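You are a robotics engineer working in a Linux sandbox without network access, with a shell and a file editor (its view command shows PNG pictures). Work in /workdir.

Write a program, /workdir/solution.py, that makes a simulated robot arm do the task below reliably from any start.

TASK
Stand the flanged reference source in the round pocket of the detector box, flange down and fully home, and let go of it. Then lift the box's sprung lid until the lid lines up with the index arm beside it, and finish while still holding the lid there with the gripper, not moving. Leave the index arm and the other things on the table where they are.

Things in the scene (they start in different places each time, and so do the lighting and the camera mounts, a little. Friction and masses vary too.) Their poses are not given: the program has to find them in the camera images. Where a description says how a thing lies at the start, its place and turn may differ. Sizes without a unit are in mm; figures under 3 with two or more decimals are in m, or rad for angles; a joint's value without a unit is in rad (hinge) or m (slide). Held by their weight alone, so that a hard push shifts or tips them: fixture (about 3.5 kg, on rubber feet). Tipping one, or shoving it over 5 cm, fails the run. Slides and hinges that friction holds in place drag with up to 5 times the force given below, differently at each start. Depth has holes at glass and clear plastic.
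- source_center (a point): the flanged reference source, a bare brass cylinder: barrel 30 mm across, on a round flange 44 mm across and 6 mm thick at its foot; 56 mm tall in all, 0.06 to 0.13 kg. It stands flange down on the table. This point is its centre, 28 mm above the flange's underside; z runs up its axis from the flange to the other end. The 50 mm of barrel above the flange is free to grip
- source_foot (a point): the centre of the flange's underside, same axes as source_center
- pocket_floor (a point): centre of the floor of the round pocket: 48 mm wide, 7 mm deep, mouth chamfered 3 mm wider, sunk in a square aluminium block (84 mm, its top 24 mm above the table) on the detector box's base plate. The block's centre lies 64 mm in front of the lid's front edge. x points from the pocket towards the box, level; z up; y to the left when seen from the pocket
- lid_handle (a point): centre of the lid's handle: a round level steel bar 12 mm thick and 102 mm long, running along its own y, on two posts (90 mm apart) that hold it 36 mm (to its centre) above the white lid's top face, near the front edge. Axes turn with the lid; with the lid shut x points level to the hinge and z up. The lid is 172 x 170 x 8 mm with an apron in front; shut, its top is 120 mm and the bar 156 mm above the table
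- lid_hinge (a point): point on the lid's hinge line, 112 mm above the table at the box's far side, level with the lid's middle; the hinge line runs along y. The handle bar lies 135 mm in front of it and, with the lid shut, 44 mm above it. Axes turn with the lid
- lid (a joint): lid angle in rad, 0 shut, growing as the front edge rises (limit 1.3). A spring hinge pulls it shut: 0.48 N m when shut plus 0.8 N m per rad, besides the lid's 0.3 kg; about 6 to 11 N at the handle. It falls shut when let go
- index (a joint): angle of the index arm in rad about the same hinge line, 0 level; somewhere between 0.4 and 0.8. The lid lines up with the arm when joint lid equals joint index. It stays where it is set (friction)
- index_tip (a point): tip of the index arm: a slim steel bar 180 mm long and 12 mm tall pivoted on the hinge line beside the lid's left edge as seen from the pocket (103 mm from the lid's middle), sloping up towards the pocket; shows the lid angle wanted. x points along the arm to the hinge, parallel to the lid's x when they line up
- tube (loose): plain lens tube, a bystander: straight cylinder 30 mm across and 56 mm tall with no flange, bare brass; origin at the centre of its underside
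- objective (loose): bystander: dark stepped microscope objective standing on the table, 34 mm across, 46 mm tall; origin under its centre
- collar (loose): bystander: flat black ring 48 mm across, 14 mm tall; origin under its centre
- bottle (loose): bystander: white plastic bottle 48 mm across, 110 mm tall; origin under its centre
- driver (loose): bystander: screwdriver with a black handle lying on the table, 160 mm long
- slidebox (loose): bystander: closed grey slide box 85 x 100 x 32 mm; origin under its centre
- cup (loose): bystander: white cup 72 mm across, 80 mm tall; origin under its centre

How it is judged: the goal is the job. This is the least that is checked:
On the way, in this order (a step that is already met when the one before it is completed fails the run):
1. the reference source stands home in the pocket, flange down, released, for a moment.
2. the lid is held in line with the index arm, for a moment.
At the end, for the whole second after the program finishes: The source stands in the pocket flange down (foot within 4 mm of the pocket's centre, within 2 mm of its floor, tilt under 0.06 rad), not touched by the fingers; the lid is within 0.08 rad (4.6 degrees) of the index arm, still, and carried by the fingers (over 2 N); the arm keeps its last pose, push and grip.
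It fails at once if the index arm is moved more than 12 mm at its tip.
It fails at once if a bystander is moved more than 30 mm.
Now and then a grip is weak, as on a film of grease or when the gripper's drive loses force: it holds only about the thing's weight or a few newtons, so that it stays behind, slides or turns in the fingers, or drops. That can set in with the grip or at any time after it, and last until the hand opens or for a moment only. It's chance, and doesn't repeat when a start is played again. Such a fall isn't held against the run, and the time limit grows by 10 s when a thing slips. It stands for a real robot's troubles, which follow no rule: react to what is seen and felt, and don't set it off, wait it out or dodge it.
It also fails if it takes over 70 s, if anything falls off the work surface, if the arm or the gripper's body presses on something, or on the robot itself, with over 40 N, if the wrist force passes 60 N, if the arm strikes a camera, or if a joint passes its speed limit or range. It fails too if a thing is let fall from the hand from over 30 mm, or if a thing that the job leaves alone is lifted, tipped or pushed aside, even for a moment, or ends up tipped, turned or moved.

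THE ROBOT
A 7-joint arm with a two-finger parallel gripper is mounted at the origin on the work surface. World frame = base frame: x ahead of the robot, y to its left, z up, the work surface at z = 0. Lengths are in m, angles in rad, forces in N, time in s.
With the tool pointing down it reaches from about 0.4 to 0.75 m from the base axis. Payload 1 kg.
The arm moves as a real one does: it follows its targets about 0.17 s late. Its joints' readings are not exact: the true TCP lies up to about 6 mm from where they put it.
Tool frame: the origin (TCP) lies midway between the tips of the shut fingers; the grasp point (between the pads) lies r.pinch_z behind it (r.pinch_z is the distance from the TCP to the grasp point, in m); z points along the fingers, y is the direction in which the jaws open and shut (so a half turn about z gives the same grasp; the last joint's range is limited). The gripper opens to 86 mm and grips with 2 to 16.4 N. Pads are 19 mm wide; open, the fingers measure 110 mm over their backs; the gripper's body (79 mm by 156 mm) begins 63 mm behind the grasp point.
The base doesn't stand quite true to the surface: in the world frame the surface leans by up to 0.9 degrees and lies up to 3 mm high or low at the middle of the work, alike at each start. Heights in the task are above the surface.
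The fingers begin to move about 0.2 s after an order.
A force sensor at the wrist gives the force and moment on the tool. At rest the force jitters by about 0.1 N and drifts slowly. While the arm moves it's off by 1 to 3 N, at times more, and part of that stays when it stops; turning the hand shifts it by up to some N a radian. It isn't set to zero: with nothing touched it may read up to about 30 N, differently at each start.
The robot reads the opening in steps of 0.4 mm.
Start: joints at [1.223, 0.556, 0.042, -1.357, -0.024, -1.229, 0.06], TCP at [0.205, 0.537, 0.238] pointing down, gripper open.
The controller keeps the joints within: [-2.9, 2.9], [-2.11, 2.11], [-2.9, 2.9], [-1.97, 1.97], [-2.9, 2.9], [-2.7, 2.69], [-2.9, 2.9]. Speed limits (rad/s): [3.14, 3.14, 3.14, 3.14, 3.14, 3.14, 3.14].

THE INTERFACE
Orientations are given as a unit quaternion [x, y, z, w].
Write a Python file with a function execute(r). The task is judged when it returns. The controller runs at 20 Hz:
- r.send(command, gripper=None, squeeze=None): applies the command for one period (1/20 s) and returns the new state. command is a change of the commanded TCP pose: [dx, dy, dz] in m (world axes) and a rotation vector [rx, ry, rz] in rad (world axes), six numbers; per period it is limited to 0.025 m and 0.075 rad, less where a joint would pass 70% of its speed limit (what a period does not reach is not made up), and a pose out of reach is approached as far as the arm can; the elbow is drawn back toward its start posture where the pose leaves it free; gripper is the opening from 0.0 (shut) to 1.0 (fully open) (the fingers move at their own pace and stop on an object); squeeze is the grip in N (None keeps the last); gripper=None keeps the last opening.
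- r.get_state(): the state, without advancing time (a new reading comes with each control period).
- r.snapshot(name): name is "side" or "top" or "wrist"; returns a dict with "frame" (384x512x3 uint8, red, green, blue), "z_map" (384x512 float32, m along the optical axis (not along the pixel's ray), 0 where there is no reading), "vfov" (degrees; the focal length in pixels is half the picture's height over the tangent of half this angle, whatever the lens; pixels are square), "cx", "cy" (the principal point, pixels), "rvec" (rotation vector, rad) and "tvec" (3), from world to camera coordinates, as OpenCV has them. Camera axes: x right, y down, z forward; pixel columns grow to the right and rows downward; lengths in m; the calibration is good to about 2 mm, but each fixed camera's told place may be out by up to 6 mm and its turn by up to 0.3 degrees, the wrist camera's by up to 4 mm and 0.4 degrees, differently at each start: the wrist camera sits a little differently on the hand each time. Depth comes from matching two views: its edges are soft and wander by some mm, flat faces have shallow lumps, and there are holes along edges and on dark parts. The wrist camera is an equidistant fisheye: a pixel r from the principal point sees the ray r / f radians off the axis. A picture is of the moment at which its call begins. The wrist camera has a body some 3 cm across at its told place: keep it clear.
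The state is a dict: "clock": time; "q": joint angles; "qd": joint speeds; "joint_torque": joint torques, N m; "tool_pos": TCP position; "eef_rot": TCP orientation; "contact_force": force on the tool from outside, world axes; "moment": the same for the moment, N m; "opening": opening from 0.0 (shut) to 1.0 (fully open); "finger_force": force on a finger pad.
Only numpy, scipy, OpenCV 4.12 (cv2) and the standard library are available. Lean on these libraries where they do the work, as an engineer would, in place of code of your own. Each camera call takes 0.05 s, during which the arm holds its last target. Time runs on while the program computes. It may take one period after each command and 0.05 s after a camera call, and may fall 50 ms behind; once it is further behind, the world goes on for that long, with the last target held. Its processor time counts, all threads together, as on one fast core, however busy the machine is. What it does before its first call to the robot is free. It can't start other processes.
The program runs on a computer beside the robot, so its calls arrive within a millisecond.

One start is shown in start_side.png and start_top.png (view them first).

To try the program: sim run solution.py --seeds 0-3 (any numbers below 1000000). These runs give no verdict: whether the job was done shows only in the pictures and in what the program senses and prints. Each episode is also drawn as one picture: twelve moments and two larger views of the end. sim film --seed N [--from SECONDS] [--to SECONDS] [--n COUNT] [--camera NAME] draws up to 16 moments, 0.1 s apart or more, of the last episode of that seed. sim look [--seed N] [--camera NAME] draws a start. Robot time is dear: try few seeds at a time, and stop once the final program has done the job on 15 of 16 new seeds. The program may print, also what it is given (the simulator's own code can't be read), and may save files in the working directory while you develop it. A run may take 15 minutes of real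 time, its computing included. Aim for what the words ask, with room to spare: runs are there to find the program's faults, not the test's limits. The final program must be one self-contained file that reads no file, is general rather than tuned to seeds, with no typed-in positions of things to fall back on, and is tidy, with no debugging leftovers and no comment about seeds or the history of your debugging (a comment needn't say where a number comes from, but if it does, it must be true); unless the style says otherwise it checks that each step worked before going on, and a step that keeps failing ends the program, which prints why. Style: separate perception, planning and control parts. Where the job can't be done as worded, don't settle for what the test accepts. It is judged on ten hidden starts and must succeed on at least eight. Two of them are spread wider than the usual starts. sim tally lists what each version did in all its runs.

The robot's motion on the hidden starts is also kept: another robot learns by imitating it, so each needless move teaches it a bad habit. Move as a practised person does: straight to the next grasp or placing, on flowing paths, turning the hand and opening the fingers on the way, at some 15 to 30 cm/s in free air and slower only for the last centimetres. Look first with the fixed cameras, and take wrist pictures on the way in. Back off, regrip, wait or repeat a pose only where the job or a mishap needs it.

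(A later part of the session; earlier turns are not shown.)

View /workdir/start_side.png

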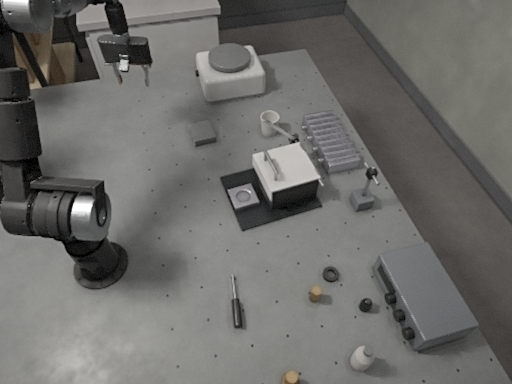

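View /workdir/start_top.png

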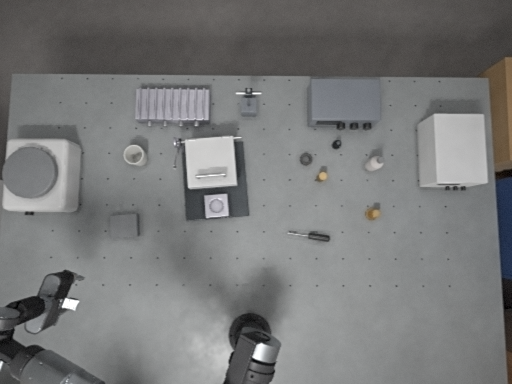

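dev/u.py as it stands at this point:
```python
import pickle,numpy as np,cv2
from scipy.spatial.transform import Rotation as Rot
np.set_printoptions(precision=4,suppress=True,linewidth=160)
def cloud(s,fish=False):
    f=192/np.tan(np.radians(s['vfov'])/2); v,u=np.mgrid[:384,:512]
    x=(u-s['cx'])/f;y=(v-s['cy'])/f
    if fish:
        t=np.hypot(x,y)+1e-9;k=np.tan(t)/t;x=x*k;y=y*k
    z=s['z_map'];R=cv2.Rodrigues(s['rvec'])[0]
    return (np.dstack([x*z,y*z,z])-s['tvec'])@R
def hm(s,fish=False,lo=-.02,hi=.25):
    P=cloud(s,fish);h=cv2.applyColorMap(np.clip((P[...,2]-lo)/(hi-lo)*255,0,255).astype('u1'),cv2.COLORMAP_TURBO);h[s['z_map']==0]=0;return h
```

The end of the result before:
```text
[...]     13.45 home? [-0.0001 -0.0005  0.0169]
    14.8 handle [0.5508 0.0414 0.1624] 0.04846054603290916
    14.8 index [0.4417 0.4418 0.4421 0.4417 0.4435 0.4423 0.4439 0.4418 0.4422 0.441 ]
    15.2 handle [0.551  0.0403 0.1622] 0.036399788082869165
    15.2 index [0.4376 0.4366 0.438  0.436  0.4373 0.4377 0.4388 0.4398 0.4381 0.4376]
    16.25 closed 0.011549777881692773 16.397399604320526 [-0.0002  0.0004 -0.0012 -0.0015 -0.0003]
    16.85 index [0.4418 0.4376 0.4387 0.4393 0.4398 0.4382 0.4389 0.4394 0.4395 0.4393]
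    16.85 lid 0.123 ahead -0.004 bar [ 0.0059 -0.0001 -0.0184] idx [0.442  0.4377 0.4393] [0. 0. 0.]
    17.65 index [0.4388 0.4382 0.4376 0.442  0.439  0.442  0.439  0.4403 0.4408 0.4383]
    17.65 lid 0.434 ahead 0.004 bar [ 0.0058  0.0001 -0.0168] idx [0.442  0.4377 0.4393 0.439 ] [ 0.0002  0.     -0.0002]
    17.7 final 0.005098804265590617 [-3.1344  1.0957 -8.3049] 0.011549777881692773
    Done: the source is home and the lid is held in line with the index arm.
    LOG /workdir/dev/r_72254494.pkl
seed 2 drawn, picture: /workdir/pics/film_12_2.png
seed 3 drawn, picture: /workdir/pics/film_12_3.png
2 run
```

```bash
cd /workdir/dev; cat > lg.py <<'E'
import sys
from u import *
d=pickle.load(open(f'r{sys.argv[1]}.pkl','rb'));a,b=map(float,sys.argv[2:4]);f0=None;k=int(sys.argv[4]) if len(sys.argv)>4 else 1
np.set_printoptions(precision=1)
for st,lead,sent,dr,rd,t in d['log'][::k]:
  if a<=st['clock']<=b:
    if f0 is None:f0=st['contact_force']
    print('%.2f'%st['clock'],int(t),'lead',lead[:3]*1e3,'sent+dr',(sent+dr-lead[[0,1,2,3,4,4]])[:3]*1e3,'err',(rd[:5]-lead)*1e3,'dr',dr[:3]*1e3,'F',st['contact_force']-f0,'g%.1f'%(st['opening']*86),'q %.2f %.2f'%tuple(st['q'][2:4]))
E
cat > pc.py <<'E'
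import sys
from u import *
o=[]
for n in sys.argv[1:]:
 for _,st,s in pickle.load(open(f'r{n}.pkl','rb'))['pics'][2:]:
  im=s['frame'][...,::-1].copy();cv2.putText(im,'%s %.2f'%(n,st['clock']),(5,20),0,.6,(0,255,255),2);o.append(im)
o+=[o[0]*0]*(-len(o)%4)
cv2.imwrite('../m.png',np.vstack([np.hstack(o[i:i+4]) for i in range(0,len(o),4)]))
E
python3 lg.py 3 6.1 10; python3 pc.py 2
```

View /workdir/m.png

```text
6.15 0 lead [456.4  35.3  68.5] sent+dr [  1.1 -10.    6.2] err [  3.3 -30.6   6.8   4.8   1.2] dr [ 5.6  4.3 10.9] F [0. 0. 0.] g30.0 q -0.22 -1.84
6.20 0 lead [456.4  35.3  65.5] sent+dr [ 0.6 -5.4  8.2] err [  2.8 -24.9   9.7   2.5  -0.3] dr [ 5.6  4.4 10.9] F [ 0.3 -1.2  0.3] g30.0 q -0.22 -1.85
6.25 0 lead [456.3  35.4  62.5] sent+dr [ 0.3 -2.5  9.5] err [  2.  -19.   12.6   0.9  -1.3] dr [ 5.6  4.3 10.9] F [ 0.  -0.2  0.7] g30.0 q -0.23 -1.85
6.30 0 lead [456.3  35.4  61.6] sent+dr [ 0.1 -0.8  8.2] err [  1.3 -12.1  13.1   1.2  -2.6] dr [ 5.6  4.4 11. ] F [0.2 0.5 0.5] g30.0 q -0.23 -1.85
6.40 0 lead [456.7  35.8  58.6] sent+dr [-0.3 -0.3  6.6] err [ 0.2 -3.7 15.1  0.2 -3.3] dr [ 5.6  4.6 11.4] F [ 0.7  1.1 -0.3] g30.0 q -0.23 -1.85
6.45 0 lead [456.7  35.8  58.6] sent+dr [-0.2 -0.5  4.7] err [ 0.2 -2.9 14.4 -2.3 -5.4] dr [ 5.6  4.4 11.9] F [ 0.4 -0.3  1.2] g30.0 q -0.23 -1.86
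6.50 0 lead [456.7  35.8  58.6] sent+dr [-0.1 -0.6  2.8] err [ 0.2 -2.5 11.9 -4.5 -5.5] dr [ 5.7  4.1 12.2] F [ 0.7 -0.2  1. ] g30.0 q -0.23 -1.86
6.55 0 lead [456.7  35.8  58.6] sent+dr [-0.3 -0.4  1.5] err [-0.9 -2.2  8.4 -6.2 -1.8] dr [ 5.5  3.8 12.3] F [ 0.3  0.2 -0.1] g30.0 q -0.23 -1.86
6.60 0 lead [456.7  35.8  58.6] sent+dr [-0.5 -0.4  0.6] err [-2.1 -2.4  5.4 -7.7  1.9] dr [ 5.1  3.5 12.2] F [0.4 0.1 1. ] g30.0 q -0.23 -1.86
6.65 0 lead [456.7  35.8  58.6] sent+dr [-0.4 -0.5  0.1] err [-2.4 -2.8  2.9 -8.8  3.4] dr [ 4.6  3.  12.1] F [ 0.6  0.5 -0.1] g30.0 q -0.23 -1.86
6.70 0 lead [456.7  35.8  58.6] sent+dr [-0.3 -0.5 -0.1] err [-2.4 -3.1  1.2 -9.6  3.9] dr [ 4.3  2.6 11.9] F [0.4 0.1 0.1] g30.0 q -0.23 -1.86
6.75 0 lead [456.7  35.8  58.6] sent+dr [-0.3 -0.4 -0.1] err [-2.3 -3.   0.1 -9.8  4.1] dr [ 4.   2.1 11.8] F [0.7 0.2 0.3] g30.0 q -0.23 -1.86
6.80 0 lead [456.7  35.8  58.6] sent+dr [-0.2 -0.4 -0.2] err [-2.1 -2.8 -0.5 -9.7  3.9] dr [ 3.8  1.8 11.6] F [ 0.5 -0.4  0.1] g30.0 q -0.23 -1.86
6.85 0 lead [456.7  35.8  58.6] sent+dr [-0.2 -0.2 -0.2] err [-1.8 -2.1 -1.  -8.8  3.5] dr [ 3.6  1.6 11.4] F [ 0.3 -0.4 -0. ] g30.0 q -0.23 -1.86
6.90 0 lead [456.7  35.8  58.6] sent+dr [-0.2  0.  -0.2] err [-1.7 -1.  -1.4 -6.3  3.7] dr [ 3.3  1.6 11.2] F [ 0.5 -0.1 -0.2] g30.0 q -0.22 -1.86
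6.95 0 lead [456.7  35.8  58.6] sent+dr [-0.2  0.2 -0.3] err [-1.7  0.1 -1.6 -3.6  3.7] dr [ 3.1  1.7 11. ] F [ 0.2  0.2 -0. ] g30.0 q -0.22 -1.86
7.00 0 lead [456.7  35.8  58.6] sent+dr [-0.2  0.2 -0.2] err [-1.5  0.6 -1.7 -1.6  3.4] dr [ 2.9  1.9 10.7] F [ 0.7 -0.3  0.3] g30.0 q -0.22 -1.86
7.05 0 lead [456.7  35.8  58.6] sent+dr [-0.2  0.2 -0.3] err [-1.5  1.  -1.8 -0.2  3.7] dr [ 2.7  2.1 10.4] F [ 0.6 -0.3  0.4] g30.0 q -0.22 -1.86
7.10 0 lead [456.7  35.8  58.6] sent+dr [-0.2  0.2 -0.3] err [-1.6  1.2 -1.9  0.8  3.9] dr [ 2.5  2.3 10.2] F [ 0.4 -0.2  0.3] g30.0 q -0.22 -1.86
7.15 0 lead [456.7  35.8  58.6] sent+dr [-0.2  0.2 -0.3] err [-1.5  1.4 -1.9  1.5  3.8] dr [2.3 2.5 9.9] F [ 0.6 -0.4  0. ] g30.0 q -0.22 -1.86
7.20 0 lead [456.7  35.8  58.6] sent+dr [-0.2  0.2 -0.3] err [-1.5  1.4 -1.9  1.9  3.7] dr [2.1 2.7 9.6] F [ 0.4 -0.4  0.3] g30.0 q -0.22 -1.86
7.25 0 lead [456.7  35.8  58.6] sent+dr [-0.2  0.2 -0.3] err [-1.6  1.4 -1.9  2.1  3.8] dr [1.8 2.9 9.4] F [ 0.6 -0.5  0.1] g30.0 q -0.22 -1.86
7.30 0 lead [456.7  35.8  58.6] sent+dr [-0.2  0.2 -0.3] err [-1.5  1.4 -1.9  2.3  3.8] dr [1.6 3.1 9.1] F [ 0.5 -0.4  0.2] g30.0 q -0.22 -1.86
7.35 0 lead [456.7  35.8  58.6] sent+dr [-0.2  0.2 -0.3] err [-1.5  1.4 -1.9  2.3  3.8] dr [1.4 3.3 8.8] F [ 0.4 -0.5  0.2] g30.0 q -0.22 -1.86
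7.40 0 lead [456.7  35.8  58.6] sent+dr [-0.2  0.2 -0.3] err [-1.6  1.4 -1.9  2.4  3.9] dr [1.2 3.5 8.6] F [ 0.4 -0.4  0.1] g30.0 q -0.22 -1.86
7.45 0 lead [456.7  35.8  58.6] sent+dr [-0.2  0.2 -0.3] err [-1.6  1.4 -1.9  2.4  3.8] dr [0.9 3.7 8.3] F [ 0.4 -0.3  0.3] g30.0 q -0.22 -1.86
7.50 1 lead [456.7  35.8  57.1] sent+dr [-0.   0.   1.5] err [-1.5  1.4 -0.4  2.4  3.9] dr [0.9 3.7 8.3] F [ 0.4 -0.5  0.2] g30.0 q -0.22 -1.86
7.55 1 lead [456.7  35.8  55.6] sent+dr [-0.   0.   2.8] err [-0.9  1.5  1.3  2.5  2.8] dr [0.9 3.7 8.3] F [ 0.6 -0.4 -0.1] g30.0 q -0.22 -1.86
7.60 1 lead [456.7  35.8  54.1] sent+dr [-0.   0.   3.9] err [-0.2  1.6  3.1  2.7  1.4] dr [0.9 3.7 8.3] F [ 0.6 -0.5  0.5] g30.0 q -0.22 -1.86
7.65 1 lead [456.7  35.8  52.6] sent+dr [-0.   0.   4.6] err [0.2 1.7 4.7 2.8 0.7] dr [0.9 3.7 8.3] F [ 0.6 -0.4  0.4] g30.0 q -0.22 -1.86
7.70 1 lead [456.7  35.8  51.1] sent+dr [-0.  0.  5.] err [0.3 1.7 6.2 2.9 0.7] dr [0.9 3.7 8.3] F [ 0.6 -0.3  0.3] g30.0 q -0.22 -1.86
7.75 1 lead [456.7  35.8  49.6] sent+dr [-0.   0.   5.2] err [0.2 1.7 7.7 3.4 0.8] dr [0.9 3.7 8.3] F [ 0.5 -0.3  0.2] g30.0 q -0.22 -1.86
7.80 1 lead [456.7  35.8  48.1] sent+dr [-0.   0.   5.2] err [0.4 1.7 9.2 3.8 0.1] dr [0.9 3.7 8.3] F [ 0.1 -0.8  0.3] g30.0 q -0.22 -1.86
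7.85 1 lead [456.7  35.7  46.6] sent+dr [-0.   0.   5.2] err [ 1.3  1.6 10.7  4.1 -2.7] dr [0.9 3.7 8.3] F [ 0.3 -0.6  0.3] g30.0 q -0.22 -1.86
7.90 1 lead [456.7  35.7  46.6] sent+dr [-0.   0.   3.8] err [ 2.5  1.  10.8  3.8 -6.3] dr [0.9 3.7 8.3] F [ 0.2 -0.4  0.8] g30.0 q -0.22 -1.86
7.95 1 lead [456.7  35.7  46.6] sent+dr [-0.   0.   2.5] err [ 3.4  0.3 10.8  3.2 -9.2] dr [0.9 3.7 8.3] F [ 0.2 -0.1  0.6] g30.0 q -0.22 -1.86
8.00 1 lead [456.7  35.7  46.6] sent+dr [-0.   0.   1.4] err [  4.4  -0.1  10.4   3.2 -11.8] dr [0.9 3.7 8.3] F [ 0.1 -0.4  0.8] g30.0 q -0.22 -1.86
8.05 1 lead [456.7  35.7  46.6] sent+dr [-0.   0.   0.6] err [  4.6   0.    9.4   3.3 -10.8] dr [0.9 3.7 8.3] F [-1.9  0.1 12.3] g30.0 q -0.22 -1.86
8.10 1 lead [461.4  35.8  56. ] sent+dr [0. 0. 0.] err [ 0.5 -0.1 -0.  -0.4 -1.6] dr [0.9 3.7 8.3] F [-1.9  0.5 14.3] g30.0 q -0.22 -1.86
8.20 1 lead [459.1  35.9  58. ] sent+dr [ 2.1 -0.1 -1.8] err [ 3.1 -0.4 -2.   1.9 -1.1] dr [0.9 3.7 8.3] F [-1.9 -0.  14.2] g30.0 q -0.22 -1.86
8.25 1 lead [458.  36.  59.] sent+dr [ 2.9 -0.2 -2.5] err [ 4.4 -0.5 -2.9  2.6 -0.4] dr [0.9 3.7 8.3] F [-2.2  0.3 13.4] g30.0 q -0.22 -1.86
8.30 1 lead [457.6  36.   59.3] sent+dr [ 2.7 -0.2 -2.4] err [ 4.8 -0.5 -3.2  2.9 -0.2] dr [0.9 3.7 8.3] F [-1.8 -0.3 11.6] g30.0 q -0.22 -1.86
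8.35 0 lead [457.6  36.   59.3] sent+dr [ 2.4 -0.2 -1.7] err [ 4.9 -0.5 -3.1  2.8 -0.8] dr [1.3 3.6 8.4] F [-0.8 -0.8  7.7] g30.0 q -0.22 -1.86
8.40 0 lead [457.6  36.   59.3] sent+dr [ 1.7 -0.1 -1.2] err [ 5.1 -0.4 -3.   2.8 -1.7] dr [1.7 3.6 8.3] F [-0.3 -1.1  4.6] g30.0 q -0.22 -1.86
8.45 0 lead [457.6  36.   59.3] sent+dr [ 1.1  0.  -0.7] err [ 5.3  0.  -2.9  2.9 -2.7] dr [2.2 3.7 8.2] F [ 0.5 -0.5  1. ] g30.0 q -0.22 -1.86
8.50 0 lead [457.6  36.   59.3] sent+dr [ 0.7  0.1 -0.4] err [ 5.   0.5 -2.6  3.3 -2.4] dr [2.6 3.8 8. ] F [ 0.3 -0.1 -0.2] g30.0 q -0.22 -1.86
8.55 0 lead [457.6  36.   59.3] sent+dr [ 0.6  0.1 -0.1] err [ 4.9  0.7 -1.6  3.8 -3.3] dr [3.2 4.  8. ] F [ 0.7 -0.4 -0.2] g30.0 q -0.22 -1.86
8.60 0 lead [457.6  36.   59.3] sent+dr [0.6 0.2 0.1] err [ 4.7  1.1 -0.6  4.5 -4.7] dr [3.8 4.2 8.1] F [1.1 0.2 0.3] g30.0 q -0.22 -1.86
8.65 0 lead [457.6  36.   59.3] sent+dr [0.3 0.2 0.1] err [ 3.3  1.2  0.1  3.8 -3.4] dr [4.1 4.4 8.3] F [0.7 0.5 0.5] g30.0 q -0.22 -1.86
8.70 0 lead [457.6  36.   59.3] sent+dr [0.  0.1 0.1] err [ 1.8  0.8  0.5  2.6 -2. ] dr [4.1 4.4 8.4] F [0.4 0.  0.1] g30.0 q -0.22 -1.86
8.75 0 lead [457.6  36.   59.3] sent+dr [-0.  -0.1  0.2] err [ 0.9  0.2  0.8  1.4 -1.5] dr [4.1 4.4 8.5] F [0.4 0.1 0. ] g30.0 q -0.22 -1.87
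8.80 0 lead [457.6  36.   59.3] sent+dr [-0.1 -0.1  0.2] err [ 0.3 -0.2  1.   0.5 -1.1] dr [4.  4.3 8.7] F [0.3 0.  0.2] g30.0 q -0.22 -1.87
8.85 0 lead [457.6  36.   59.3] sent+dr [-0.1 -0.1  0.2] err [-0.2 -0.2  1.1  0.2 -0.6] dr [3.9 4.2 8.9] F [ 0.4 -0.1  0.1] g30.0 q -0.22 -1.87
8.90 0 lead [457.6  36.   59.3] sent+dr [-0.1 -0.   0.1] err [-0.6 -0.2  1.   0.1 -0.2] dr [3.8 4.2 9. ] F [ 0.6 -0.1 -0. ] g30.0 q -0.23 -1.87
8.95 0 lead [457.6  36.   59.3] sent+dr [-0.1 -0.   0.1] err [-0.8 -0.2  1.   0.   0.1] dr [3.7 4.2 9.1] F [0.5 0.  0.1] g30.0 q -0.23 -1.87
9.00 0 lead [457.6  36.   59.3] sent+dr [-0.1 -0.   0.1] err [-0.8 -0.2  1.  -0.   0.2] dr [3.6 4.2 9.2] F [ 0.8 -0.  -0. ] g30.0 q -0.23 -1.87
9.05 0 lead [457.6  36.   59.3] sent+dr [-0.1 -0.   0.1] err [-0.8 -0.3  1.  -0.   0.1] dr [3.5 4.1 9.4] F [ 0.6  0.2 -0. ] g30.0 q -0.23 -1.87
9.10 0 lead [457.6  36.   59.3] sent+dr [-0.1 -0.   0.1] err [-0.8 -0.3  1.  -0.1  0.1] dr [3.3 4.1 9.5] F [0.8 0.1 0.1] g30.0 q -0.23 -1.87
9.15 0 lead [457.6  36.   59.3] sent+dr [-0.1 -0.   0.1] err [-0.8 -0.3  1.   0.   0.2] dr [3.2 4.  9.7] F [ 0.6 -0.1  0.1] g30.0 q -0.23 -1.87
9.20 0 lead [457.6  36.   59.3] sent+dr [-0.1 -0.   0.1] err [-0.8 -0.2  1.   0.   0.2] dr [3.1 4.  9.8] F [ 0.6 -0.  -0.1] g30.0 q -0.23 -1.87
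9.25 0 lead [457.6  36.   59.3] sent+dr [-0.1 -0.   0.1] err [-0.8 -0.2  1.   0.   0.1] dr [3.  4.  9.9] F [0.4 0.1 0.2] g30.0 q -0.23 -1.87
9.30 0 lead [457.6  36.   59.3] sent+dr [-0.1 -0.   0.1] err [-0.9 -0.3  1.  -0.2  0.2] dr [ 2.9  3.9 10.1] F [ 0.5 -0.1  0.3] g30.0 q -0.23 -1.87
9.35 1 lead [457.6  36.   57.8] sent+dr [-0.   0.   1.5] err [-0.9 -0.1  2.4 -0.8  0.1] dr [ 2.9  3.9 10.1] F [0.3 0.1 0.1] g30.0 q -0.23 -1.87
9.40 1 lead [457.6  36.   56.3] sent+dr [-0.   0.   2.8] err [-0.9  0.   3.9 -0.9  0.1] dr [ 2.9  3.9 10.1] F [ 0.4 -0.   0.1] g30.0 q -0.23 -1.87
9.45 1 lead [457.6  36.   54.8] sent+dr [-0.   0.   3.9] err [-0.9  0.   5.4 -1.1  0.1] dr [ 2.9  3.9 10.1] F [ 0.5 -0.2  0.2] g30.0 q -0.23 -1.87
9.50 1 lead [457.6  36.   53.3] sent+dr [-0.   0.   4.6] err [-0.9  0.1  6.9 -1.3  0. ] dr [ 2.9  3.9 10.1] F [ 0.5 -0.2  0.2] g30.0 q -0.23 -1.87
9.55 1 lead [457.6  36.   51.8] sent+dr [-0.  0.  5.] err [-0.6  0.1  8.4 -1.6 -1. ] dr [ 2.9  3.9 10.1] F [ 0.3 -0.2  0.3] g30.0 q -0.23 -1.87
9.60 1 lead [457.6  36.   50.3] sent+dr [-0.   0.   5.2] err [-0.   0.1  9.9 -1.9 -2.8] dr [ 2.9  3.9 10.1] F [ 0.3 -0.1  0.6] g30.0 q -0.23 -1.87
9.65 1 lead [457.6  36.   48.8] sent+dr [-0.   0.   5.2] err [ 0.4  0.1 10.7 -2.2 -3.8] dr [ 2.9  3.9 10.1] F [ 0.5 -0.1  0.3] g30.0 q -0.23 -1.87
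9.70 1 lead [457.7  36.   47.3] sent+dr [-0.   0.   5.2] err [ 0.3 -0.  10.8 -2.  -3.1] dr [ 2.9  3.9 10.1] F [ 0.2 -0.1  0.3] g30.0 q -0.23 -1.87
9.75 1 lead [457.7  35.9  46.3] sent+dr [-0.   0.   4.8] err [ 0.5 -0.5 10.4 -2.4 -2.8] dr [ 2.9  3.9 10.1] F [ 0.7 -0.   0.6] g30.0 q -0.23 -1.87
9.80 1 lead [457.7  35.9  46.3] sent+dr [-0.   0.   3.3] err [ 0.7 -0.9  9.4 -2.4 -1.7] dr [ 2.9  3.9 10.1] F [-2.1  0.9  9.9] g30.0 q -0.22 -1.87
9.85 1 lead [458.3  35.   55.7] sent+dr [0. 0. 0.] err [ 0.6 -0.2 -0.1 -0.3 -1.4] dr [ 2.9  3.9 10.1] F [-2.4  0.5 14.7] g30.0 q -0.22 -1.87
9.95 1 lead [456.9  35.8  58.2] sent+dr [ 1.3 -0.8 -2.3] err [ 2.5 -1.1 -2.7 -2.3 -1.5] dr [ 2.9  3.9 10.1] F [-1.8  1.  14.4] g30.0 q -0.22 -1.87
10.00 1 lead [456.4  36.2  59.2] sent+dr [ 1.6 -1.  -3. ] err [ 3.  -1.3 -3.7 -2.9 -0.9] dr [ 2.9  3.9 10.1] F [-2.1  1.1 14.7] g30.0 q -0.22 -1.87
```

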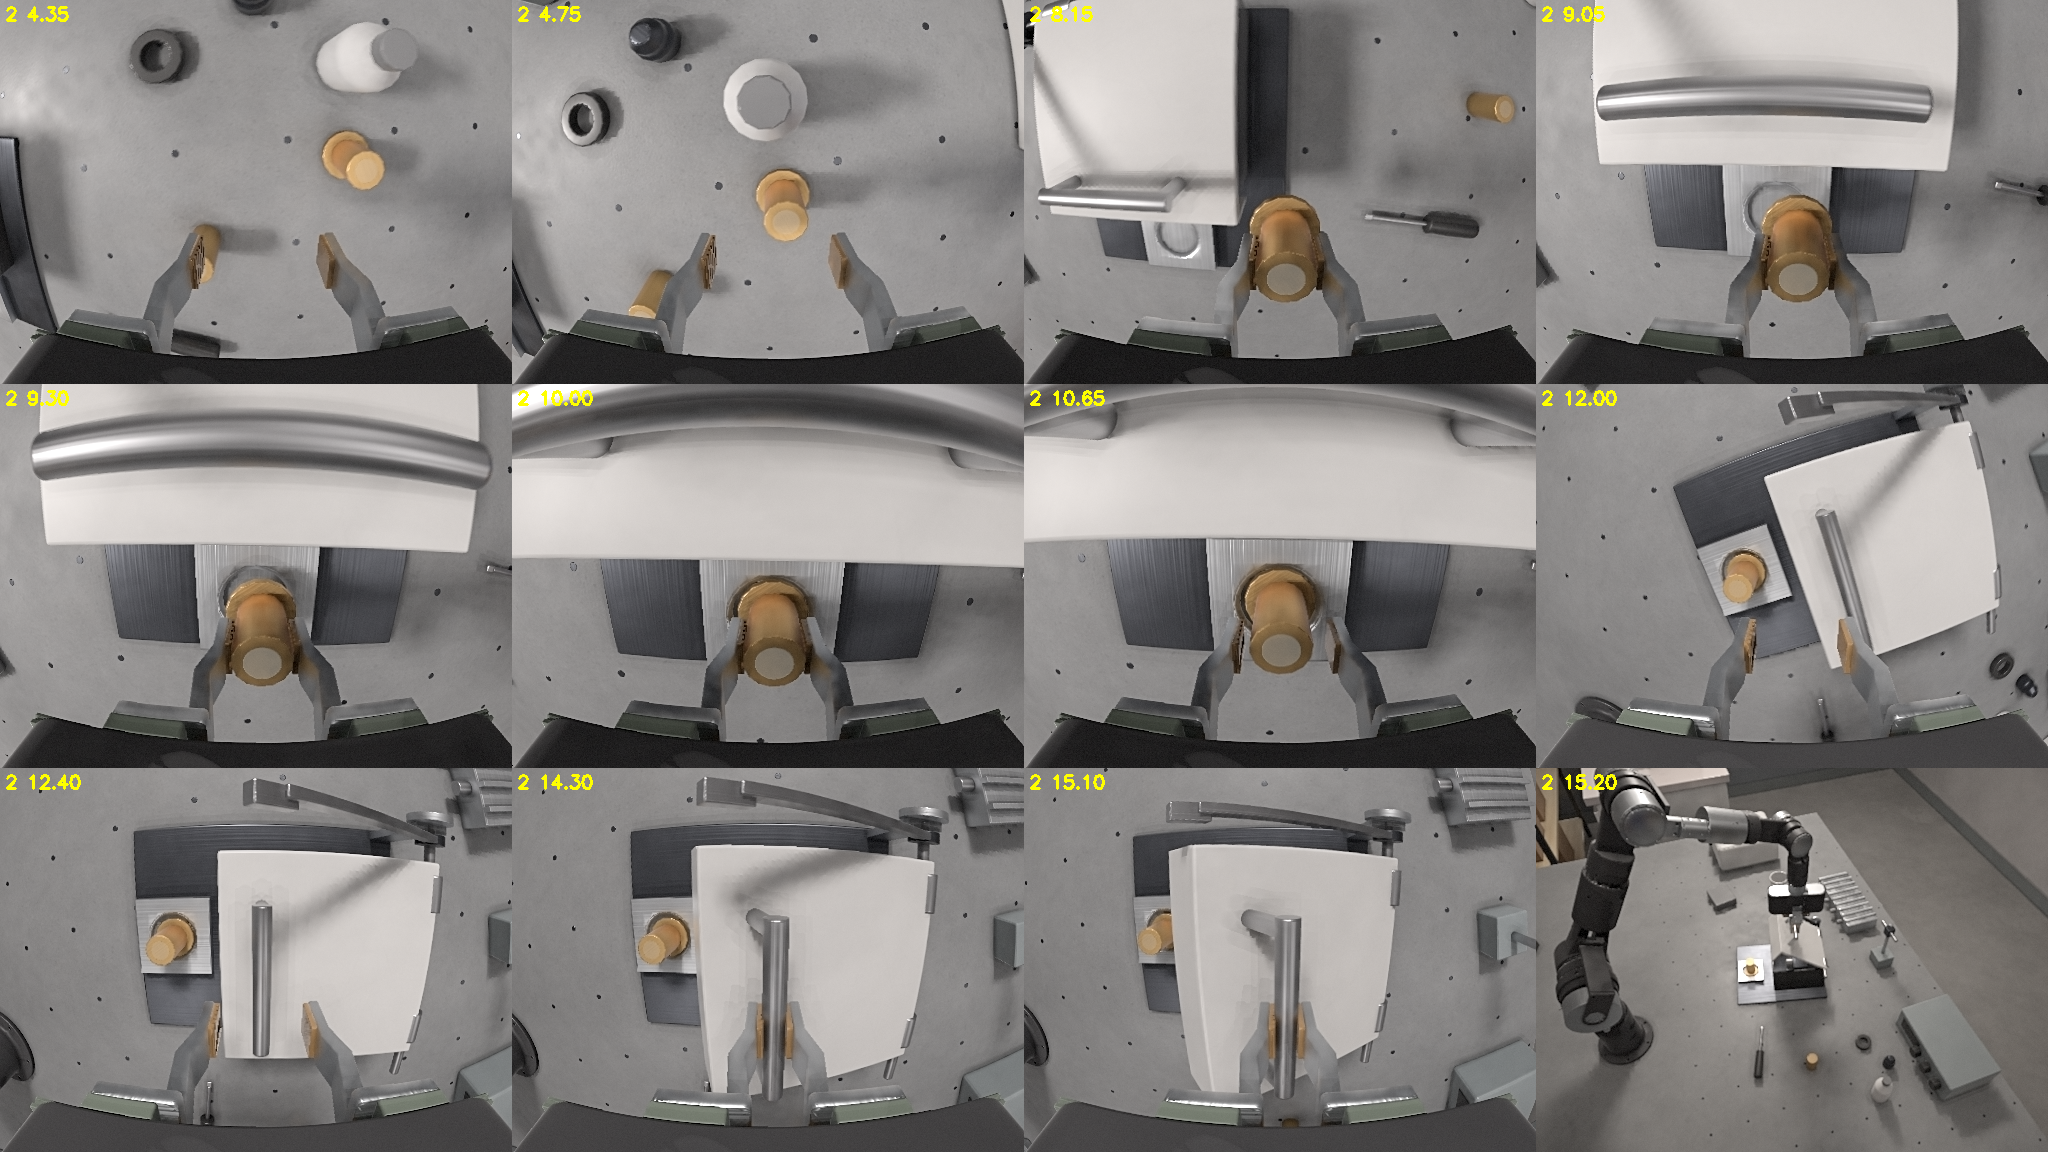

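```bash
cd /workdir/dev; cat > jf.py <<'E'
import sys
from u import *
LK=np.array([[0,0,.2822],[0,.0942,.4532],[0,0,0],[0,-.0726,.3518],[0,0,0],[0,-.046,.3092],[0,0,0]]);AX=np.array([[0,0,1],[0,1,0],[0,0,1],[0,-1,0],[0,0,1],[0,-1,0],[0,0,1.]])
def fk(q):
    R=np.eye(3);p=np.zeros(3);P=[];A=[]
    for a,l,x in zip(AX,LK,q): P.append(p);A.append(R@a);R=R@Rot.from_rotvec(a*x).as_matrix();p=p+R@l
    A=np.array(A);return p,Rot.from_matrix(R*[-1,-1,1]),np.r_[np.cross(A,p-np.array(P)).T,A.T]
p0,R0,_=fk([1.223,0.556,0.042,-1.357,-0.024,-1.229,0.06])
def load(n):
    d=pickle.load(open(n+'.pkl','rb'));L=d['log']
    if n[0]=='e':
        S=[l[2] for l in L];C=np.array([l[0] for l in L]);Q=Rot.from_quat([l[1] for l in L]);c0=np.array([.2024,.5334,.2288]);Q0=Q[0]
    else:
        S=[l[0] for l in L];C=np.array([l[2][:3] for l in L]);Q=Rot.from_euler('ZYX',[l[2][3:] for l in L]);c0=d['pics'][0][1]['tool_pos'];Q0=Rot.from_quat(d['pics'][0][1]['eef_rot'])
    return S,C-c0+p0,Q*Q0.inv()*R0
if __name__=='__main__':
  ims=[]
  for n in sys.argv[1:]:
    S,C,Q=load(n);T=np.round([s['clock']*20 for s in S]).astype(int);ix=np.maximum(np.searchsorted(T,np.arange(T[-1]+1),'right')-1,0);w=np.array([0,.04,.3,.35,.19,.08,.04])
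    E=[];X=[]
    for s,t in zip(S,T):
        k=ix[np.maximum(t-np.arange(7),0)];e=np.r_[s['tool_pos']-w@C[k],w@(Rot.from_quat(s['eef_rot'])*Q[k].inv()).as_rotvec()];X.append(e);E.append(np.linalg.pinv(fk(s['q'])[2])@e)
    E=np.array(E);X=np.array(X);V=np.array([s['qd'] for s in S]);im=np.full((1500,1000,3),255,'u1')
    for j in range(10):
        y0=75+150*j
        for g in(-40,0,40):cv2.line(im,(0,y0+g),(1000,y0+g),(200,200,200) if g else (90,90,90))
        for v,c in (((E[:,j]*8000,(0,0,255)),(np.tanh(V[:,j]*10)*60,(255,120,0))) if j<7 else ((X[:,j-7]*20000,(0,140,0)),)): cv2.polylines(im,[np.c_[T*3.2,y0-v].astype('i4')],False,c,1,16)
        cv2.putText(im,'1234567xyz'[j],(2,y0-45),0,.6,0)
    for t in range(0,16):cv2.line(im,(t*64,0),(t*64,1500),(225,225,225));cv2.putText(im,str(t),(t*64,1495),0,.5,0)
    ims.append(im)
  cv2.imwrite('../m.png',np.hstack(ims))
E
python3 jf.py e3 r3
```

View /workdir/m.png

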